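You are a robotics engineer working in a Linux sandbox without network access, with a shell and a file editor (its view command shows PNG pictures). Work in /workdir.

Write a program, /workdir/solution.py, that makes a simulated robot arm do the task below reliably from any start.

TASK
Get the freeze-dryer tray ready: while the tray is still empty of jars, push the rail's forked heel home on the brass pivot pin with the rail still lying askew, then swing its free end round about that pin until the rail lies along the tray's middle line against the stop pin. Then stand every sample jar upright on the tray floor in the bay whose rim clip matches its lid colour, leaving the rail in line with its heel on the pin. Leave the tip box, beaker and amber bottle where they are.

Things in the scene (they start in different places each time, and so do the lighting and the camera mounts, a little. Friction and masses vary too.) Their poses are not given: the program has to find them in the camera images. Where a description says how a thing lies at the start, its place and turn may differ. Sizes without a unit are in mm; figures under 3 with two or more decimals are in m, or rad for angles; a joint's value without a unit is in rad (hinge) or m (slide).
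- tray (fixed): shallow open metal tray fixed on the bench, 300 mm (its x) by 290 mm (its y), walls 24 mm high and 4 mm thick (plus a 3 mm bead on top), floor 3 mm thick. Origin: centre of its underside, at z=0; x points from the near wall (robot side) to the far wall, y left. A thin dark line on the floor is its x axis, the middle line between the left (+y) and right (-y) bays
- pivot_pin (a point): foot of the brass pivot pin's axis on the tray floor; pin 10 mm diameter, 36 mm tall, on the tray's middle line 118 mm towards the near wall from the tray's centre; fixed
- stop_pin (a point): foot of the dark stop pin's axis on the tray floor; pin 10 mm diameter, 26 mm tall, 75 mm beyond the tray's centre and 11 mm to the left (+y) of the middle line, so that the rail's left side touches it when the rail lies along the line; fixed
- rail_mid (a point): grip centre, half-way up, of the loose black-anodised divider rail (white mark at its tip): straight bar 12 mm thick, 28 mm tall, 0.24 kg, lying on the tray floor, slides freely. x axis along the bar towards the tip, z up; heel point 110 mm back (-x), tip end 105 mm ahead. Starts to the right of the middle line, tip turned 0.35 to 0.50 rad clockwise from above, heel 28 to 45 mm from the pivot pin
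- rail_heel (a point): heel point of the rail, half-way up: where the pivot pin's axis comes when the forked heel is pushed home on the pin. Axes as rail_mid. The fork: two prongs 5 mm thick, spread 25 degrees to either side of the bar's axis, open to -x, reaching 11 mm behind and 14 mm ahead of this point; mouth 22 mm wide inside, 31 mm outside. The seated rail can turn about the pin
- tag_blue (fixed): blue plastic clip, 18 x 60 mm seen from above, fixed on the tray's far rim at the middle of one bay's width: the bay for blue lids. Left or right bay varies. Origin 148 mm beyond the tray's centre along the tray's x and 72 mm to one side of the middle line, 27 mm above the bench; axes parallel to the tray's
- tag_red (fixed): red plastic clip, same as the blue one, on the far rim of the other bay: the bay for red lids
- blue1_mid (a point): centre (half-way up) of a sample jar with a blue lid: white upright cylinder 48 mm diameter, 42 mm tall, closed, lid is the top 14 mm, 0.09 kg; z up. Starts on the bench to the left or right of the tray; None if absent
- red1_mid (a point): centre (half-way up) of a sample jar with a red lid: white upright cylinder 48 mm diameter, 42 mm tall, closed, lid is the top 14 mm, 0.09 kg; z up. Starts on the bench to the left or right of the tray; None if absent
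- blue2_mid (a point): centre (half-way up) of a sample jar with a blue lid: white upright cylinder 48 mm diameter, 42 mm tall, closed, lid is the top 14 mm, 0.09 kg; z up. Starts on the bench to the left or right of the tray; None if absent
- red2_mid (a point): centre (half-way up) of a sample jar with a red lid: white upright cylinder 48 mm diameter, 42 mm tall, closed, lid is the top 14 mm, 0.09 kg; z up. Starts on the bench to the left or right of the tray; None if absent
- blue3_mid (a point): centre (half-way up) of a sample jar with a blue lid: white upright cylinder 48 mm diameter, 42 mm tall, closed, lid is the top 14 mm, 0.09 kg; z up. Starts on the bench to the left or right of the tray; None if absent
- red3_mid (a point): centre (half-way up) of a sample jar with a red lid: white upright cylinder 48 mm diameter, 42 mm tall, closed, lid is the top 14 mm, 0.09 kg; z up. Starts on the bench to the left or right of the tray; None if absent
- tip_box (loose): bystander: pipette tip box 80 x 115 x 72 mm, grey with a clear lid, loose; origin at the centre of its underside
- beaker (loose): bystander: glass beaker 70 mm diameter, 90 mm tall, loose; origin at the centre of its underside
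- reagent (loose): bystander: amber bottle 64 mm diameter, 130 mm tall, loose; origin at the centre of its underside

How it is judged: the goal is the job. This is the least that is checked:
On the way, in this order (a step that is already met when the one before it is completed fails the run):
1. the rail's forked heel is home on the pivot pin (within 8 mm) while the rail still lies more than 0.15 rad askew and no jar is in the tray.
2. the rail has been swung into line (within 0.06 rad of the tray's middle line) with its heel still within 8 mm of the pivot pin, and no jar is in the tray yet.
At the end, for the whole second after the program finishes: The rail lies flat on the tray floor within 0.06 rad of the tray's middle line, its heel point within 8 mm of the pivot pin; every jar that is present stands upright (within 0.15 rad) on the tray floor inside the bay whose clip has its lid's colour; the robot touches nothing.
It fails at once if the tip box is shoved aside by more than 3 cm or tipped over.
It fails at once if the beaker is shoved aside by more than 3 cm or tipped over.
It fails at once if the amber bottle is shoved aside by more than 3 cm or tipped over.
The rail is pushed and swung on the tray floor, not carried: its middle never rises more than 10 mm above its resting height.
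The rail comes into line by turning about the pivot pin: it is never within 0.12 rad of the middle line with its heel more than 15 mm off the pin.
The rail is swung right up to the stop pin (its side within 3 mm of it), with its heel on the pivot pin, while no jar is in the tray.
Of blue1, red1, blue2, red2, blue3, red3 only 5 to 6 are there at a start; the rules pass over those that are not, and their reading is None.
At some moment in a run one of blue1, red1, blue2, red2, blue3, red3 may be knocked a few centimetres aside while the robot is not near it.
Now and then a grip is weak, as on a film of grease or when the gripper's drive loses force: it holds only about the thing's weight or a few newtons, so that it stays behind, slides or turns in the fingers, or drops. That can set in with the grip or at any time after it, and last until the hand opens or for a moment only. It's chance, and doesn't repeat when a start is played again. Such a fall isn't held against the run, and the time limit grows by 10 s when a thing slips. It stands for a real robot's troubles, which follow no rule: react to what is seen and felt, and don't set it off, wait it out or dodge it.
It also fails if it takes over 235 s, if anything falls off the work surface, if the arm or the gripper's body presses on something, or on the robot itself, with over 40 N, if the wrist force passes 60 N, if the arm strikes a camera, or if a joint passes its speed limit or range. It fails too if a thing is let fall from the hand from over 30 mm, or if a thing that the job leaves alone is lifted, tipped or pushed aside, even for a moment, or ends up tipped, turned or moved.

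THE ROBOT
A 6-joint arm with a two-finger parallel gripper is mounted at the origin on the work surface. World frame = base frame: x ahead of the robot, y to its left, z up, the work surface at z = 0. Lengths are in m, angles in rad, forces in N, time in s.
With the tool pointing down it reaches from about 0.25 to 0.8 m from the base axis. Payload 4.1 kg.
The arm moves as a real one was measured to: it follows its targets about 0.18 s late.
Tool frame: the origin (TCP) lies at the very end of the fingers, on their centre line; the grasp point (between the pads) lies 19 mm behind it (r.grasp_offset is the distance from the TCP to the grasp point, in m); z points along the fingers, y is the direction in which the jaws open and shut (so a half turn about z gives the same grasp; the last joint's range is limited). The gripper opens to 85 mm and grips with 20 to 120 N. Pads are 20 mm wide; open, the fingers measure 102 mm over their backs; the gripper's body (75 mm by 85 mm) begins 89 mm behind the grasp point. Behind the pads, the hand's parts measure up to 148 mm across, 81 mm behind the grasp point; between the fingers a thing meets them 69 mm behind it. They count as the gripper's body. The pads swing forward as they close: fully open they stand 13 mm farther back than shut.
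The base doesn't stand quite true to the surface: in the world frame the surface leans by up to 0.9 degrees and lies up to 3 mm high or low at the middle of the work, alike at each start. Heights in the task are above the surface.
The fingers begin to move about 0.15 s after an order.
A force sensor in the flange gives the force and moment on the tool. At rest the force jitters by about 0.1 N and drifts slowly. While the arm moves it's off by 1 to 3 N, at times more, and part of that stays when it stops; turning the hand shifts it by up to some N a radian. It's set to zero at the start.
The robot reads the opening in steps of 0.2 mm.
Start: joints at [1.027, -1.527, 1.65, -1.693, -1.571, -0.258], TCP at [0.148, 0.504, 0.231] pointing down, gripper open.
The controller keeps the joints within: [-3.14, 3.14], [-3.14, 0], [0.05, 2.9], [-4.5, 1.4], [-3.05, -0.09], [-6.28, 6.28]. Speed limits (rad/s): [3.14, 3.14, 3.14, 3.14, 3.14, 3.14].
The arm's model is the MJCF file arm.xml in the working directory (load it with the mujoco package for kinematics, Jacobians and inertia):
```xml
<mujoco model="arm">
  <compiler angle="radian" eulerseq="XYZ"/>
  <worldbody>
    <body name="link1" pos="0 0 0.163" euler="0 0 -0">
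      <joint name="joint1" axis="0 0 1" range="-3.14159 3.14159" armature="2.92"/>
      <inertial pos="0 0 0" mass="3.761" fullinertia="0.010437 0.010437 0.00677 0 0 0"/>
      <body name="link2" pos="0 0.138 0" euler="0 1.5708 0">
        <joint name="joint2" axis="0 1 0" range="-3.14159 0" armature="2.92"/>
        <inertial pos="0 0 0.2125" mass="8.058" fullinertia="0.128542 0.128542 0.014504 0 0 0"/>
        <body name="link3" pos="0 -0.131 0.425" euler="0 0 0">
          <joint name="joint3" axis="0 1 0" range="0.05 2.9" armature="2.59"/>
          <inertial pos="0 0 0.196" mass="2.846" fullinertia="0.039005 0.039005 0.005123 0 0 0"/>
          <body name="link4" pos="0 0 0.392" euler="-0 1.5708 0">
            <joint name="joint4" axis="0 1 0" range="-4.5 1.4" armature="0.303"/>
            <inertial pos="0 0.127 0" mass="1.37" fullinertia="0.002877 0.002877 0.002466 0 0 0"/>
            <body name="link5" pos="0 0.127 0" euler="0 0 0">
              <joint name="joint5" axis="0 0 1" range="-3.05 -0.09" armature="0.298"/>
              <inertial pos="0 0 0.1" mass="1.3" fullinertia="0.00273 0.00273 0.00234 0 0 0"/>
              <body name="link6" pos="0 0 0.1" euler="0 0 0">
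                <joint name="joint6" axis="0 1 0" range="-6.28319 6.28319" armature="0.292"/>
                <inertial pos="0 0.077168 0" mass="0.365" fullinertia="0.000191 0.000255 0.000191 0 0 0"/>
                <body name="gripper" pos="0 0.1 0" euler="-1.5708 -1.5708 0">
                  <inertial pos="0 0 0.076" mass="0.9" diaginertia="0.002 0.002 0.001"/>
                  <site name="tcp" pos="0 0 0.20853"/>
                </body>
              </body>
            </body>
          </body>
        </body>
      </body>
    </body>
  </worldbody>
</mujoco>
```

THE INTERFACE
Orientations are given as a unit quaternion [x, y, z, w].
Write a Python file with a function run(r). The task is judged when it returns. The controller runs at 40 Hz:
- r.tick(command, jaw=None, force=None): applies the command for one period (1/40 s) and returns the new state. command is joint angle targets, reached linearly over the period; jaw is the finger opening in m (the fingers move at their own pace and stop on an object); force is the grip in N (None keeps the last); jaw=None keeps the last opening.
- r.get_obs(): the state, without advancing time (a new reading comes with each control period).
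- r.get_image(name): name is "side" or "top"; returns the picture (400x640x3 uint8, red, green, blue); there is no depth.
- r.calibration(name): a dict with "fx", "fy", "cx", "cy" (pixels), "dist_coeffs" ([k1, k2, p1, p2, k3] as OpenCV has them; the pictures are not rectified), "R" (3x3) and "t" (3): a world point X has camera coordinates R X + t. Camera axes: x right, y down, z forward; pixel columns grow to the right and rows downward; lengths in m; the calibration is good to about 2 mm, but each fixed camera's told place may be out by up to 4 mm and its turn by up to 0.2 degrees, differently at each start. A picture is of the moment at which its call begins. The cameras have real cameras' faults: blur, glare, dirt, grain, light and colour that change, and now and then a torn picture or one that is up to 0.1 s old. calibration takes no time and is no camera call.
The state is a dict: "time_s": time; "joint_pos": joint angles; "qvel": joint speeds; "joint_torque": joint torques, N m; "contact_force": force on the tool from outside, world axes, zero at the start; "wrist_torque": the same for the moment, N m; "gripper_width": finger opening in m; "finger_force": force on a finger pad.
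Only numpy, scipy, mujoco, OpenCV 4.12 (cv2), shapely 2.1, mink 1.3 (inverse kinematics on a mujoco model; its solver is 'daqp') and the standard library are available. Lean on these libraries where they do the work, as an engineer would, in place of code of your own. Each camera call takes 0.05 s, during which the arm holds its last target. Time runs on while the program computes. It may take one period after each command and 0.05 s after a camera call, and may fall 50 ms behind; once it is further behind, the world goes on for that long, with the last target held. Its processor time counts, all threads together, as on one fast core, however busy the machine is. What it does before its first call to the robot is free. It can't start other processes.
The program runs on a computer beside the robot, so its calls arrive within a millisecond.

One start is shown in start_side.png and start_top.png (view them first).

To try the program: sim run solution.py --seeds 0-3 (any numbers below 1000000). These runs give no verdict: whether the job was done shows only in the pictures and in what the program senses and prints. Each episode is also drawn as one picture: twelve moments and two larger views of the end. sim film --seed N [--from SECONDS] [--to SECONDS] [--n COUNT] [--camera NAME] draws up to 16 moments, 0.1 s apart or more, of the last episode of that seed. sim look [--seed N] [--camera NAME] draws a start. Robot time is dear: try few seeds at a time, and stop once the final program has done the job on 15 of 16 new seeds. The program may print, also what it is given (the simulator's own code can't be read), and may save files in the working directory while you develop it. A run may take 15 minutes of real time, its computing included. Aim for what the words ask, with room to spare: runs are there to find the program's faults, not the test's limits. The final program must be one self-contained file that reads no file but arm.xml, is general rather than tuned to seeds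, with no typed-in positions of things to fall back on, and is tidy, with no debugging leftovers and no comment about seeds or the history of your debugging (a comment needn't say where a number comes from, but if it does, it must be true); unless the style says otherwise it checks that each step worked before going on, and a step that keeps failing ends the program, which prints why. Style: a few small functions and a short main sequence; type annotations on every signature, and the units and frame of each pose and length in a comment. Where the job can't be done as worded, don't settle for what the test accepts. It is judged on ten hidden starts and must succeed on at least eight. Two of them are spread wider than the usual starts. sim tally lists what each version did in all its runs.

View /workdir/start_side.png

View /workdir/start_top.png

```bash
cd /workdir; ls -la; sim --help; sim run --help; sim look --help; sim film --help; nproc; python3 -V
```

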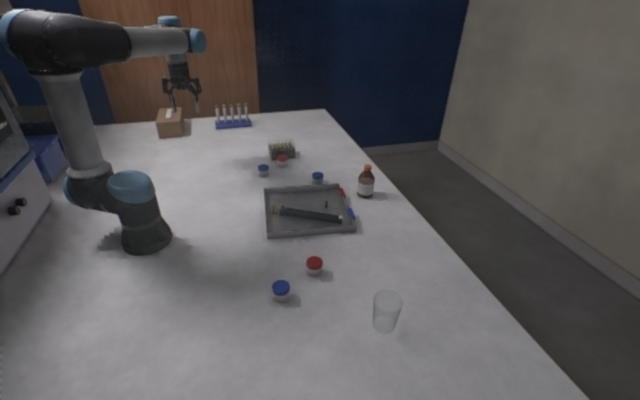

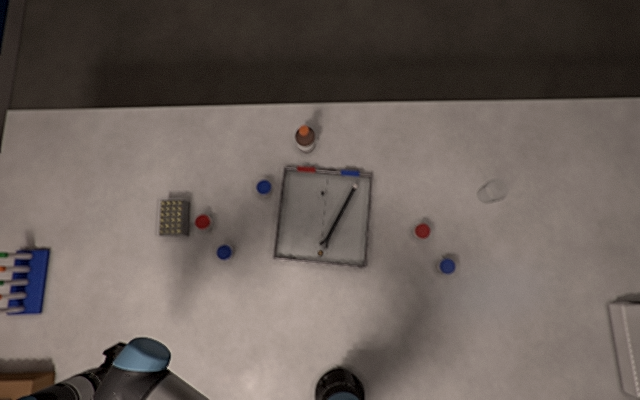

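```text
total 564
drwxr-xr-x  3 agent agent   4096 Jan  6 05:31 .
drwxr-xr-x 23 root  root    4096 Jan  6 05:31 ..
-rw-r--r--  1 agent agent   1909 Jan  1  1970 arm.xml
drwxr-xr-x  2 agent agent   4096 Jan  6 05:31 pics
-rw-r--r--  1 agent agent 230596 Jan  1  1970 start_side.png
-rw-r--r--  1 agent agent 325774 Jan  1  1970 start_top.png
usage: sim [-h] {run,look,film,tally} ...

positional arguments:
  {run,look,film,tally}

options:
  -h, --help            show this help message and exit
usage: sim run [-h] [--seeds SEEDS] [--film] program

positional arguments:
  program

options:
  -h, --help     show this help message and exit
  --seeds SEEDS
  --film
usage: sim look [-h] [--seed SEED] [--camera CAMERA]

options:
  -h, --help       show this help message and exit
  --seed SEED
  --camera CAMERA
usage: sim film [-h] [--seed SEED] [--from START] [--to STOP] [--n N]
                [--camera CAMERA]

options:
  -h, --help       show this help message and exit
  --seed SEED
  --from START
  --to STOP
  --n N
  --camera CAMERA
4
Python 3.13.15
```

```bash
cd /workdir; mkdir -p data; cat > grab.py <<'E'
import numpy as np, pickle, time, os
def run(r):
    d={'cal':{n:r.calibration(n) for n in('top','side')},'top':[],'side':[],'obs':r.get_obs()}
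    for i in range(8):
        for n in('top','side'): d[n].append(r.get_image(n))
    k=len(os.listdir('/workdir/data'))
    pickle.dump(d,open(f'/workdir/data/g{time.time_ns()}.pkl','wb'))
    print(d['cal'],d['obs'],r.grasp_offset, [a for a in dir(r) if a[0]!='_'])
E
time sim run grab.py --seeds 0-1; ls data pics; sim look --seed 2; ls pics; sim tally
```

```text
seed 0: ran (2.1 s)
  peaks (forces smoothed over 0.04 s; joint_speed as a share of its limit): {'wrist_N': 0.03, 'joint_speed': 0.0}
  printed:
    {'top': {'fx': 359.50000000000006, 'fy': 359.11111111111114, 'cx': 327.5388888888889, 'cy': 200.0, 'dist_coeffs': array([-5.457e-02,  6.415e-02,  2.800e-04, -1.000e-05, -2.073e-02]), 'R': array([[-0.02454909, -0.99961766,  0.0127232 ],
           [-0.97954196,  0.02150934, -0.2000872 ],
           [ 0.19973703, -0.01737487, -0.97969548]]), 't': array([0.03529209, 0.58232531, 1.07195171])}, 'side': {'fx': 355.4888888888889, 'fy': 355.4888888888889, 'cx': 319.5, 'cy': 199.5, 'dist_coeffs': array([-0.05,  0.06,  0.  ,  0.  ,  0.  ]), 'R': array([[ 0.95995288, -0.28000632,  0.00932374],
           [-0.14540846, -0.52640189, -0.83770963],
           [ 0.23947203,  0.80280602, -0.5460363 ]]), 't': array([-0.55941559,  0.13771936,  1.14167131])}} {'time_s': 0.0, 'joint_pos': array([ 1.0269  , -1.527096,  1.649604, -1.6932  , -1.5708  , -0.258108]), 'qvel': array([ 8.26029088e-04, -3.35027564e-04, -1.67138827e-03, -2.97000994e-04,
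           -1.28483838e-03, -6.74473980e-05]), 'joint_torque': array([-1.32301579e-01, -2.43053757e+01, -2.30235996e+01, -2.54598191e+00,
            5.59268931e-04,  1.65025357e-03]), 'contact_force': array([0., 0., 0.]), 'wrist_torque': array([-3.36451596e-05, -4.73398144e-04,  2.86363461e-04]), 'finger_force': 0.0, 'gripper_width': 0.085405} 0.0188 ['PlanningError', 'calibration', 'get_image', 'get_obs', 'grasp_offset', 'tick']
seed 1: ran (2.1 s)
  peaks (forces smoothed over 0.04 s; joint_speed as a share of its limit): {'wrist_N': 0.03, 'joint_speed': 0.0}
  printed:
    {'top': {'fx': 359.50000000000006, 'fy': 359.11111111111114, 'cx': 327.5388888888889, 'cy': 200.0, 'dist_coeffs': array([-5.457e-02,  6.415e-02,  2.800e-04, -1.000e-05, -2.073e-02]), 'R': array([[-0.04064071, -0.99915167,  0.00665446],
           [-0.97740405,  0.0383717 , -0.20786758],
           [ 0.2074359 , -0.01495199, -0.97813434]]), 't': array([0.05748204, 0.57963456, 1.09259982])}, 'side': {'fx': 355.4888888888889, 'fy': 355.4888888888889, 'cx': 319.5, 'cy': 199.5, 'dist_coeffs': array([-0.05,  0.06,  0.  ,  0.  ,  0.  ]), 'R': array([[ 0.95428656, -0.29806832, -0.02219092],
           [-0.18332211, -0.52504416, -0.83109664],
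           [ 0.23607237,  0.79717244, -0.5556851 ]]), 't': array([-0.54731949,  0.16417966,  1.14028523])}} {'time_s': 0.0, 'joint_pos': array([ 1.0269  , -1.527096,  1.649604, -1.6932  , -1.5708  , -0.258096]), 'qvel': array([-0.00018707,  0.00037914, -0.00145531,  0.00025176,  0.0015343 ,
            0.00121085]), 'joint_torque': array([-1.31359333e-01, -2.43110735e+01, -2.30214490e+01, -2.54533663e+00,
            5.36074393e-03,  3.95849813e-03]), 'contact_force': array([0., 0., 0.]), 'wrist_torque': array([0.00548695, 0.00365776, 0.00206754]), 'finger_force': 0.0, 'gripper_width': 0.085405} 0.0188 ['PlanningError', 'calibration', 'get_image', 'get_obs', 'grasp_offset', 'tick']
2 run
data:
g1799213537554296791.pkl
g1799213537800657527.pkl

pics:
picture: /workdir/pics/look_1.png
look_1.png
version 1, grab.py: 2 runs, on seeds 0-1; peak wrist force 0 N, highest fall 0 mm, largest shift of a thing to be left alone 0 mm
The program as it stands hasn't run.

real	0m5.312s
user	0m0.025s
sys	0m0.000s
```

```bash
cd /workdir; sed -i '/print(/d' grab.py; sim run grab.py --seeds 2-11 | grep -c ran; cat > view.py <<'E'
import pickle,glob,cv2,numpy as np
D=[pickle.load(open(f,'rb')) for f in sorted(glob.glob('data/g*.pkl'))]
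if __name__=='__main__':
    ims=[d['top'][0] for d in D]
    cv2.imwrite('pics/a.png',np.vstack([np.hstack(ims[i:i+3]) for i in range(0,12,3)])[...,::-1])
    ims=[d['side'][0] for d in D]
    cv2.imwrite('pics/b.png',np.vstack([np.hstack(ims[i:i+3]) for i in range(0,12,3)])[...,::-1])
    for d in D:
        for n in('top','side'):
            c=d['cal'][n];print(n,(-c['R'].T@c['t']).round(3),end=' ')
        print()
E
python3 view.py
```

View /workdir/pics/a.png

View /workdir/pics/b.png

```text
10
top [0.357 0.041 1.166] side [ 0.284 -1.001  0.744] 
top [0.342 0.052 1.189] side [ 0.283 -0.986  0.758] 
top [0.352 0.069 1.192] side [ 0.279 -0.983  0.779] 
top [0.365 0.053 1.193] side [ 0.263 -0.979  0.743] 
top [0.351 0.064 1.18 ] side [ 0.267 -0.989  0.762] 
top [0.343 0.039 1.193] side [ 0.299 -1.012  0.773] 
top [0.379 0.037 1.181] side [ 0.285 -1.002  0.756] 
top [0.339 0.043 1.172] side [ 0.266 -1.006  0.763] 
top [0.373 0.062 1.183] side [ 0.299 -0.997  0.781] 
top [0.35  0.05  1.193] side [ 0.297 -0.984  0.767] 
top [0.378 0.044 1.199] side [ 0.301 -0.983  0.781] 
top [0.349 0.044 1.199] side [ 0.29  -1.002  0.784]
```

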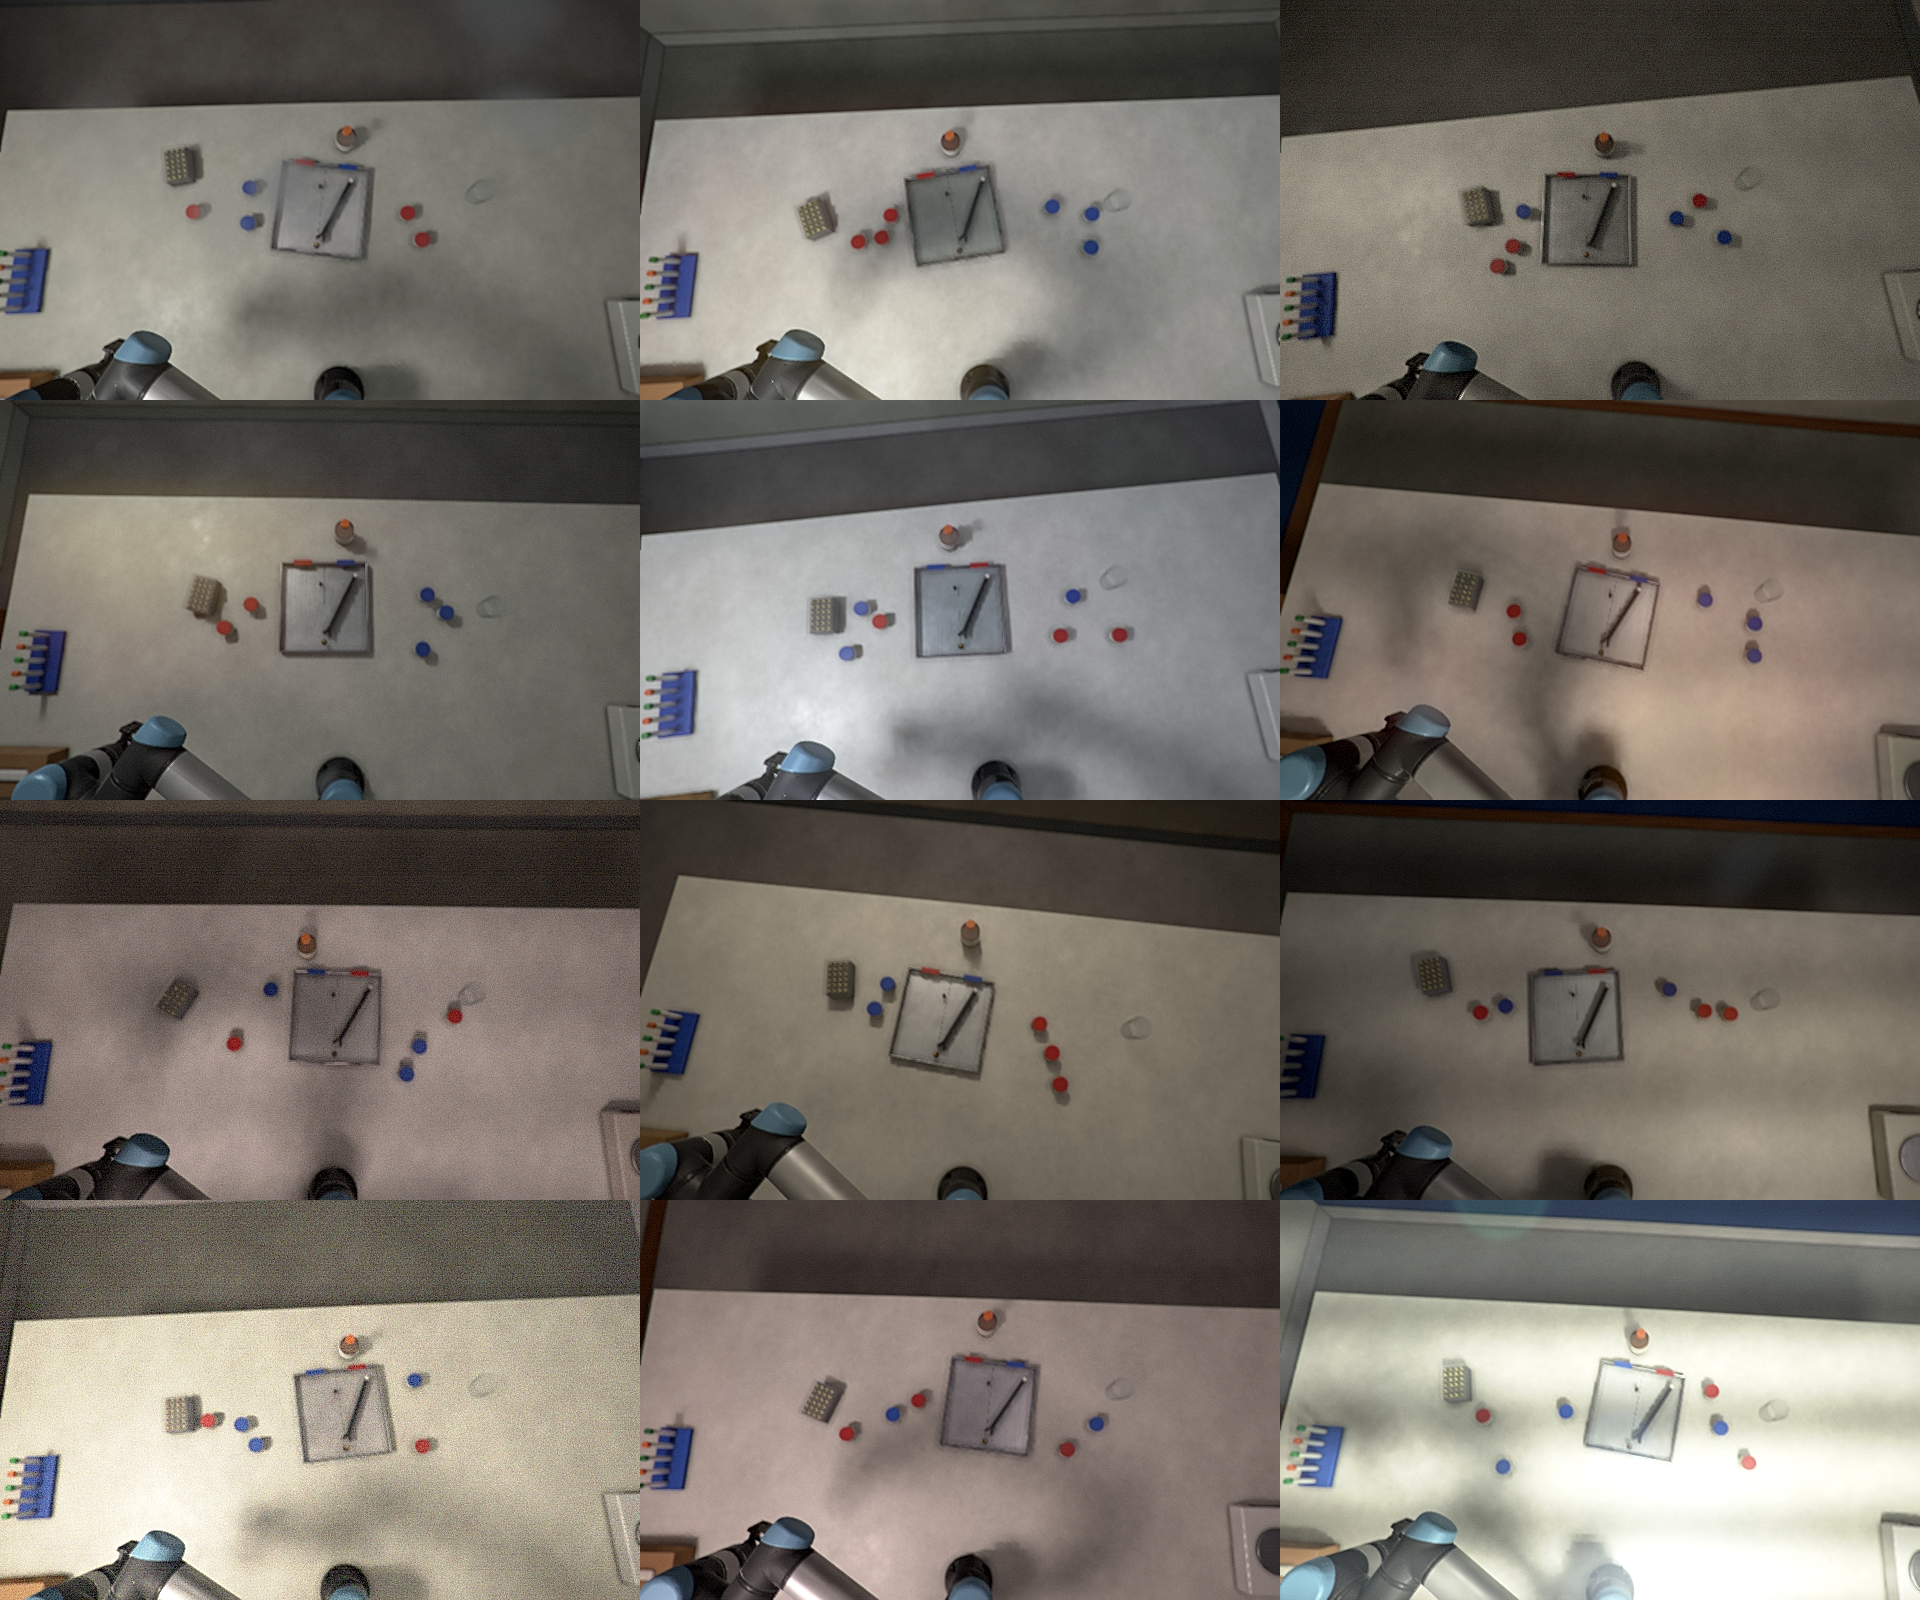

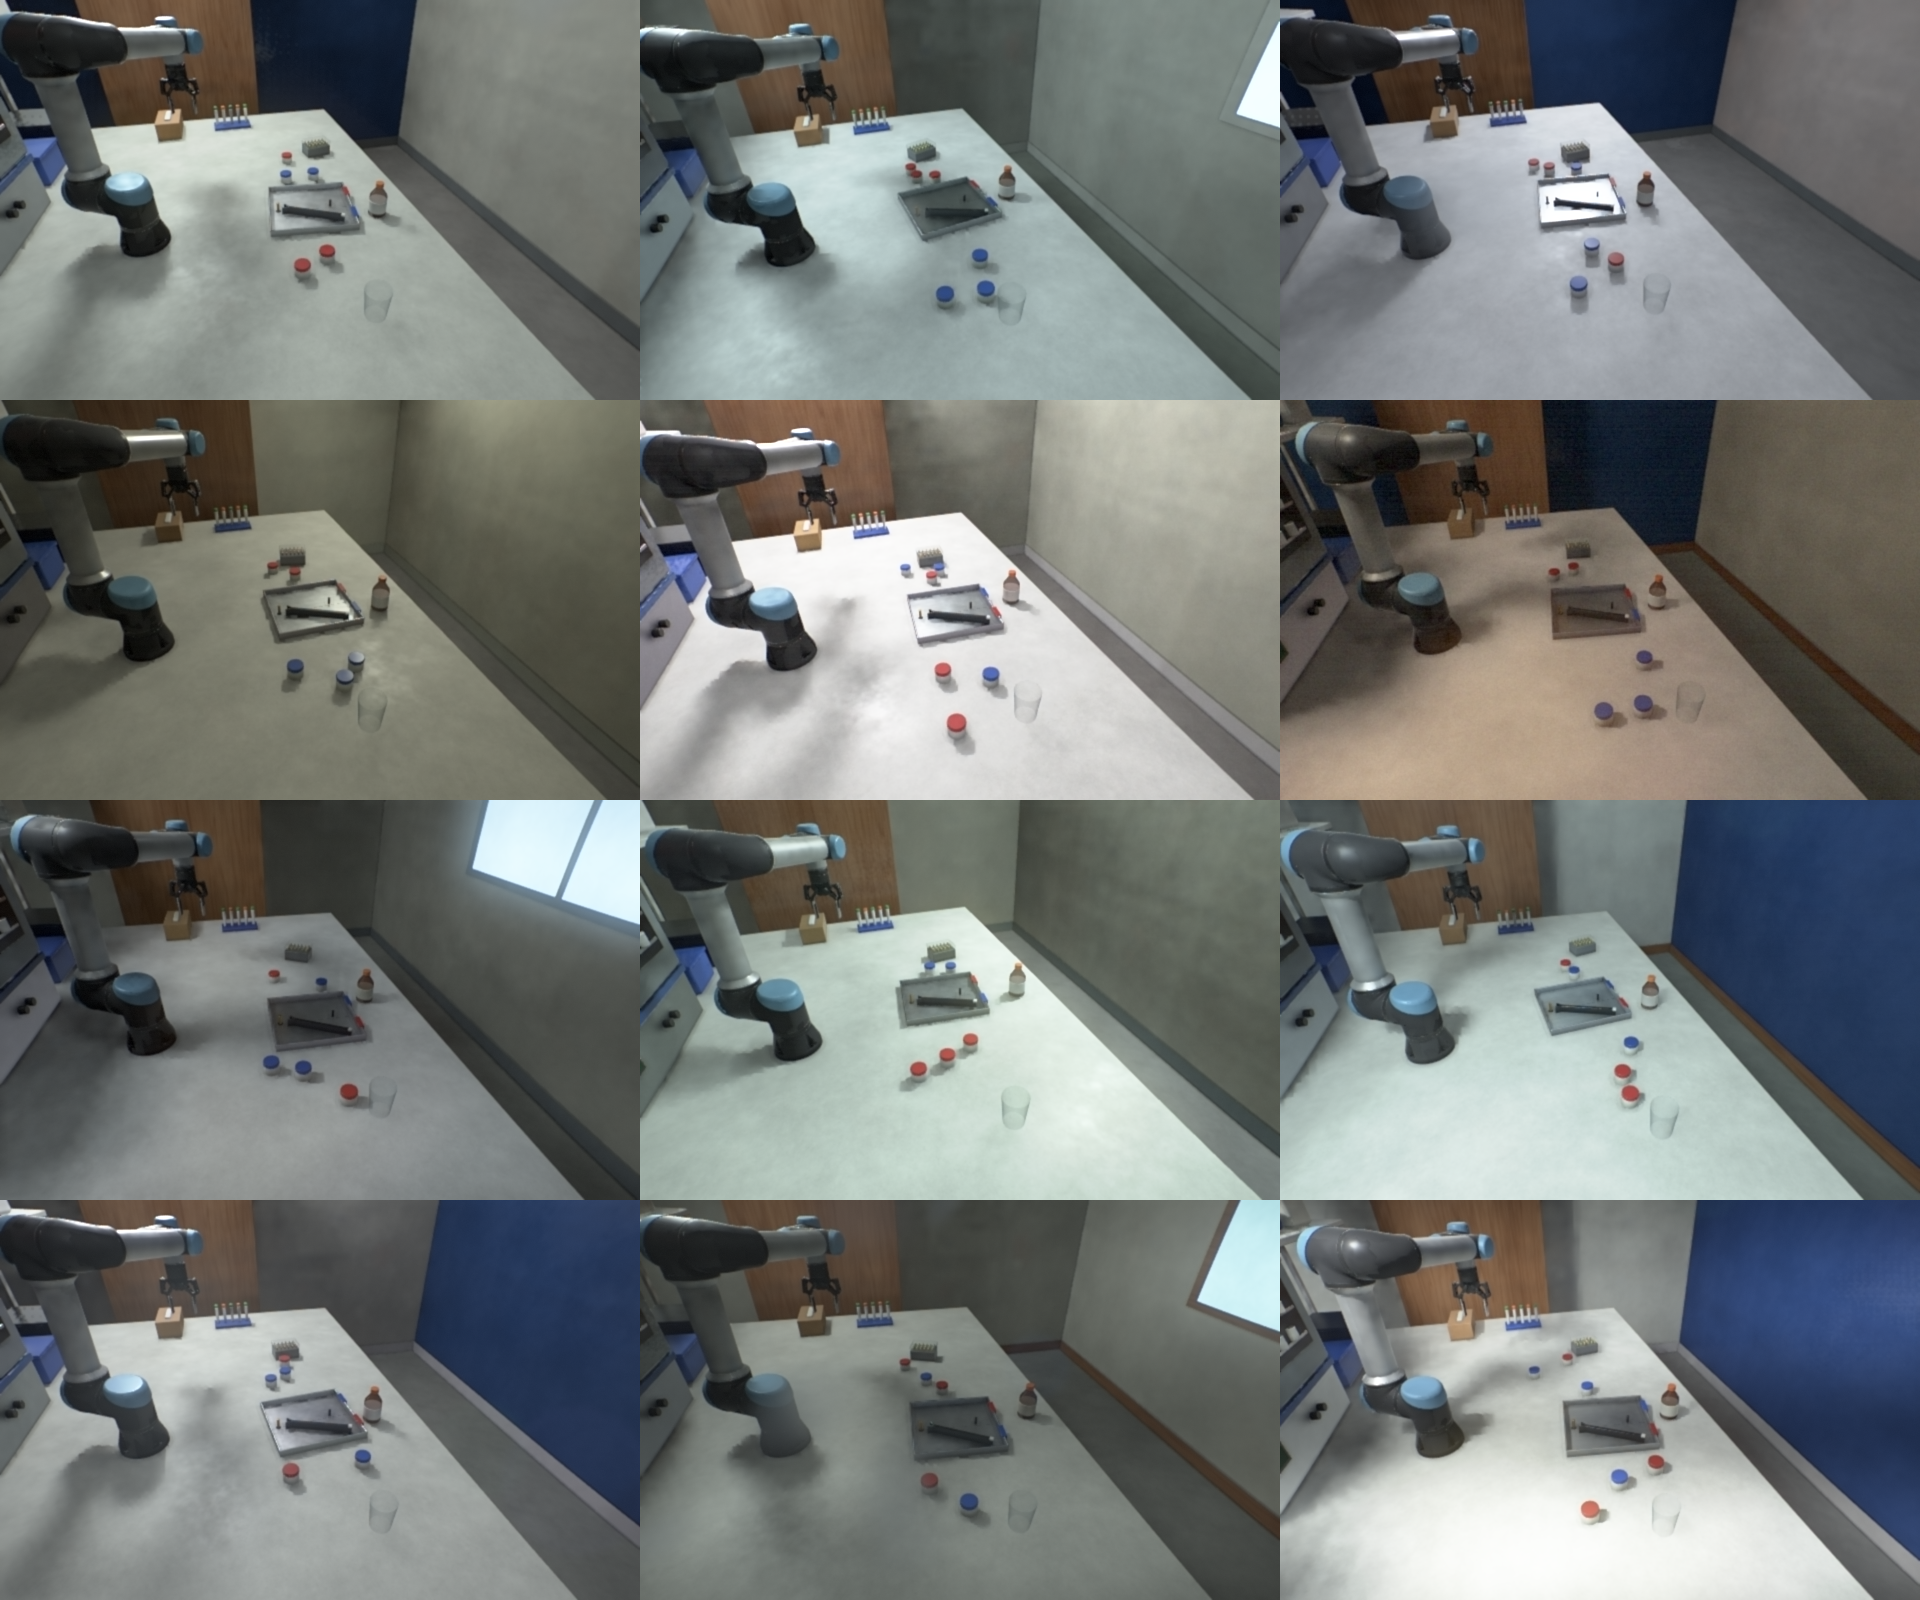

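```bash
cd /workdir; cat > rect.py <<'E'
from view import *
def proj(c,P):
    P=np.asarray(P,float);X=P@c['R'].T+c['t'];x=X[...,0]/X[...,2];y=X[...,1]/X[...,2]
    k1,k2,p1,p2,k3=c['dist_coeffs'];r=x*x+y*y;g=1+r*(k1+r*(k2+r*k3))
    return np.stack([c['fx']*(x*g+2*p1*x*y+p2*(r+2*x*x))+c['cx'],c['fy']*(y*g+p1*(r+2*y*y)+2*p2*x*y)+c['cy']],-1)
def rect(im,c,x0,x1,y0,y1,z,s):
    X,Y=np.meshgrid(np.arange(x1,x0,-s),np.arange(y1,y0,-s),indexing='ij')
    uv=proj(c,np.stack([X,Y,X*0+z],-1)).astype('f4')
    return cv2.remap(im,uv[...,0],uv[...,1],cv2.INTER_CUBIC)
def avg(l): return np.median(np.array(l,'f4'),0).astype('f4')
def tile(ims,n,name):
    cv2.imwrite(name,np.vstack([np.hstack(ims[i:i+n]) for i in range(0,len(ims),n)])[...,::-1].clip(0,255).astype('u1'))
if __name__=='__main__':
  for n in('top','side'):
    o=[rect(avg(d[n]),d['cal'][n],.32,.76,-.22,.22,.028,.0009) for d in D]
    o=[i*170/np.median(i[:20]) for i in o]
    tile(o,4,f'pics/{n}.png')
  o=[rect(avg(d['top']),d['cal']['top'],.2,.9,-.7,.7,.0,.002) for d in D]
  tile([i*170/np.median(i) for i in o],3,'pics/a.png')
E
python3 rect.py
```

View /workdir/pics/top.png

View /workdir/pics/side.png

View /workdir/pics/a.png

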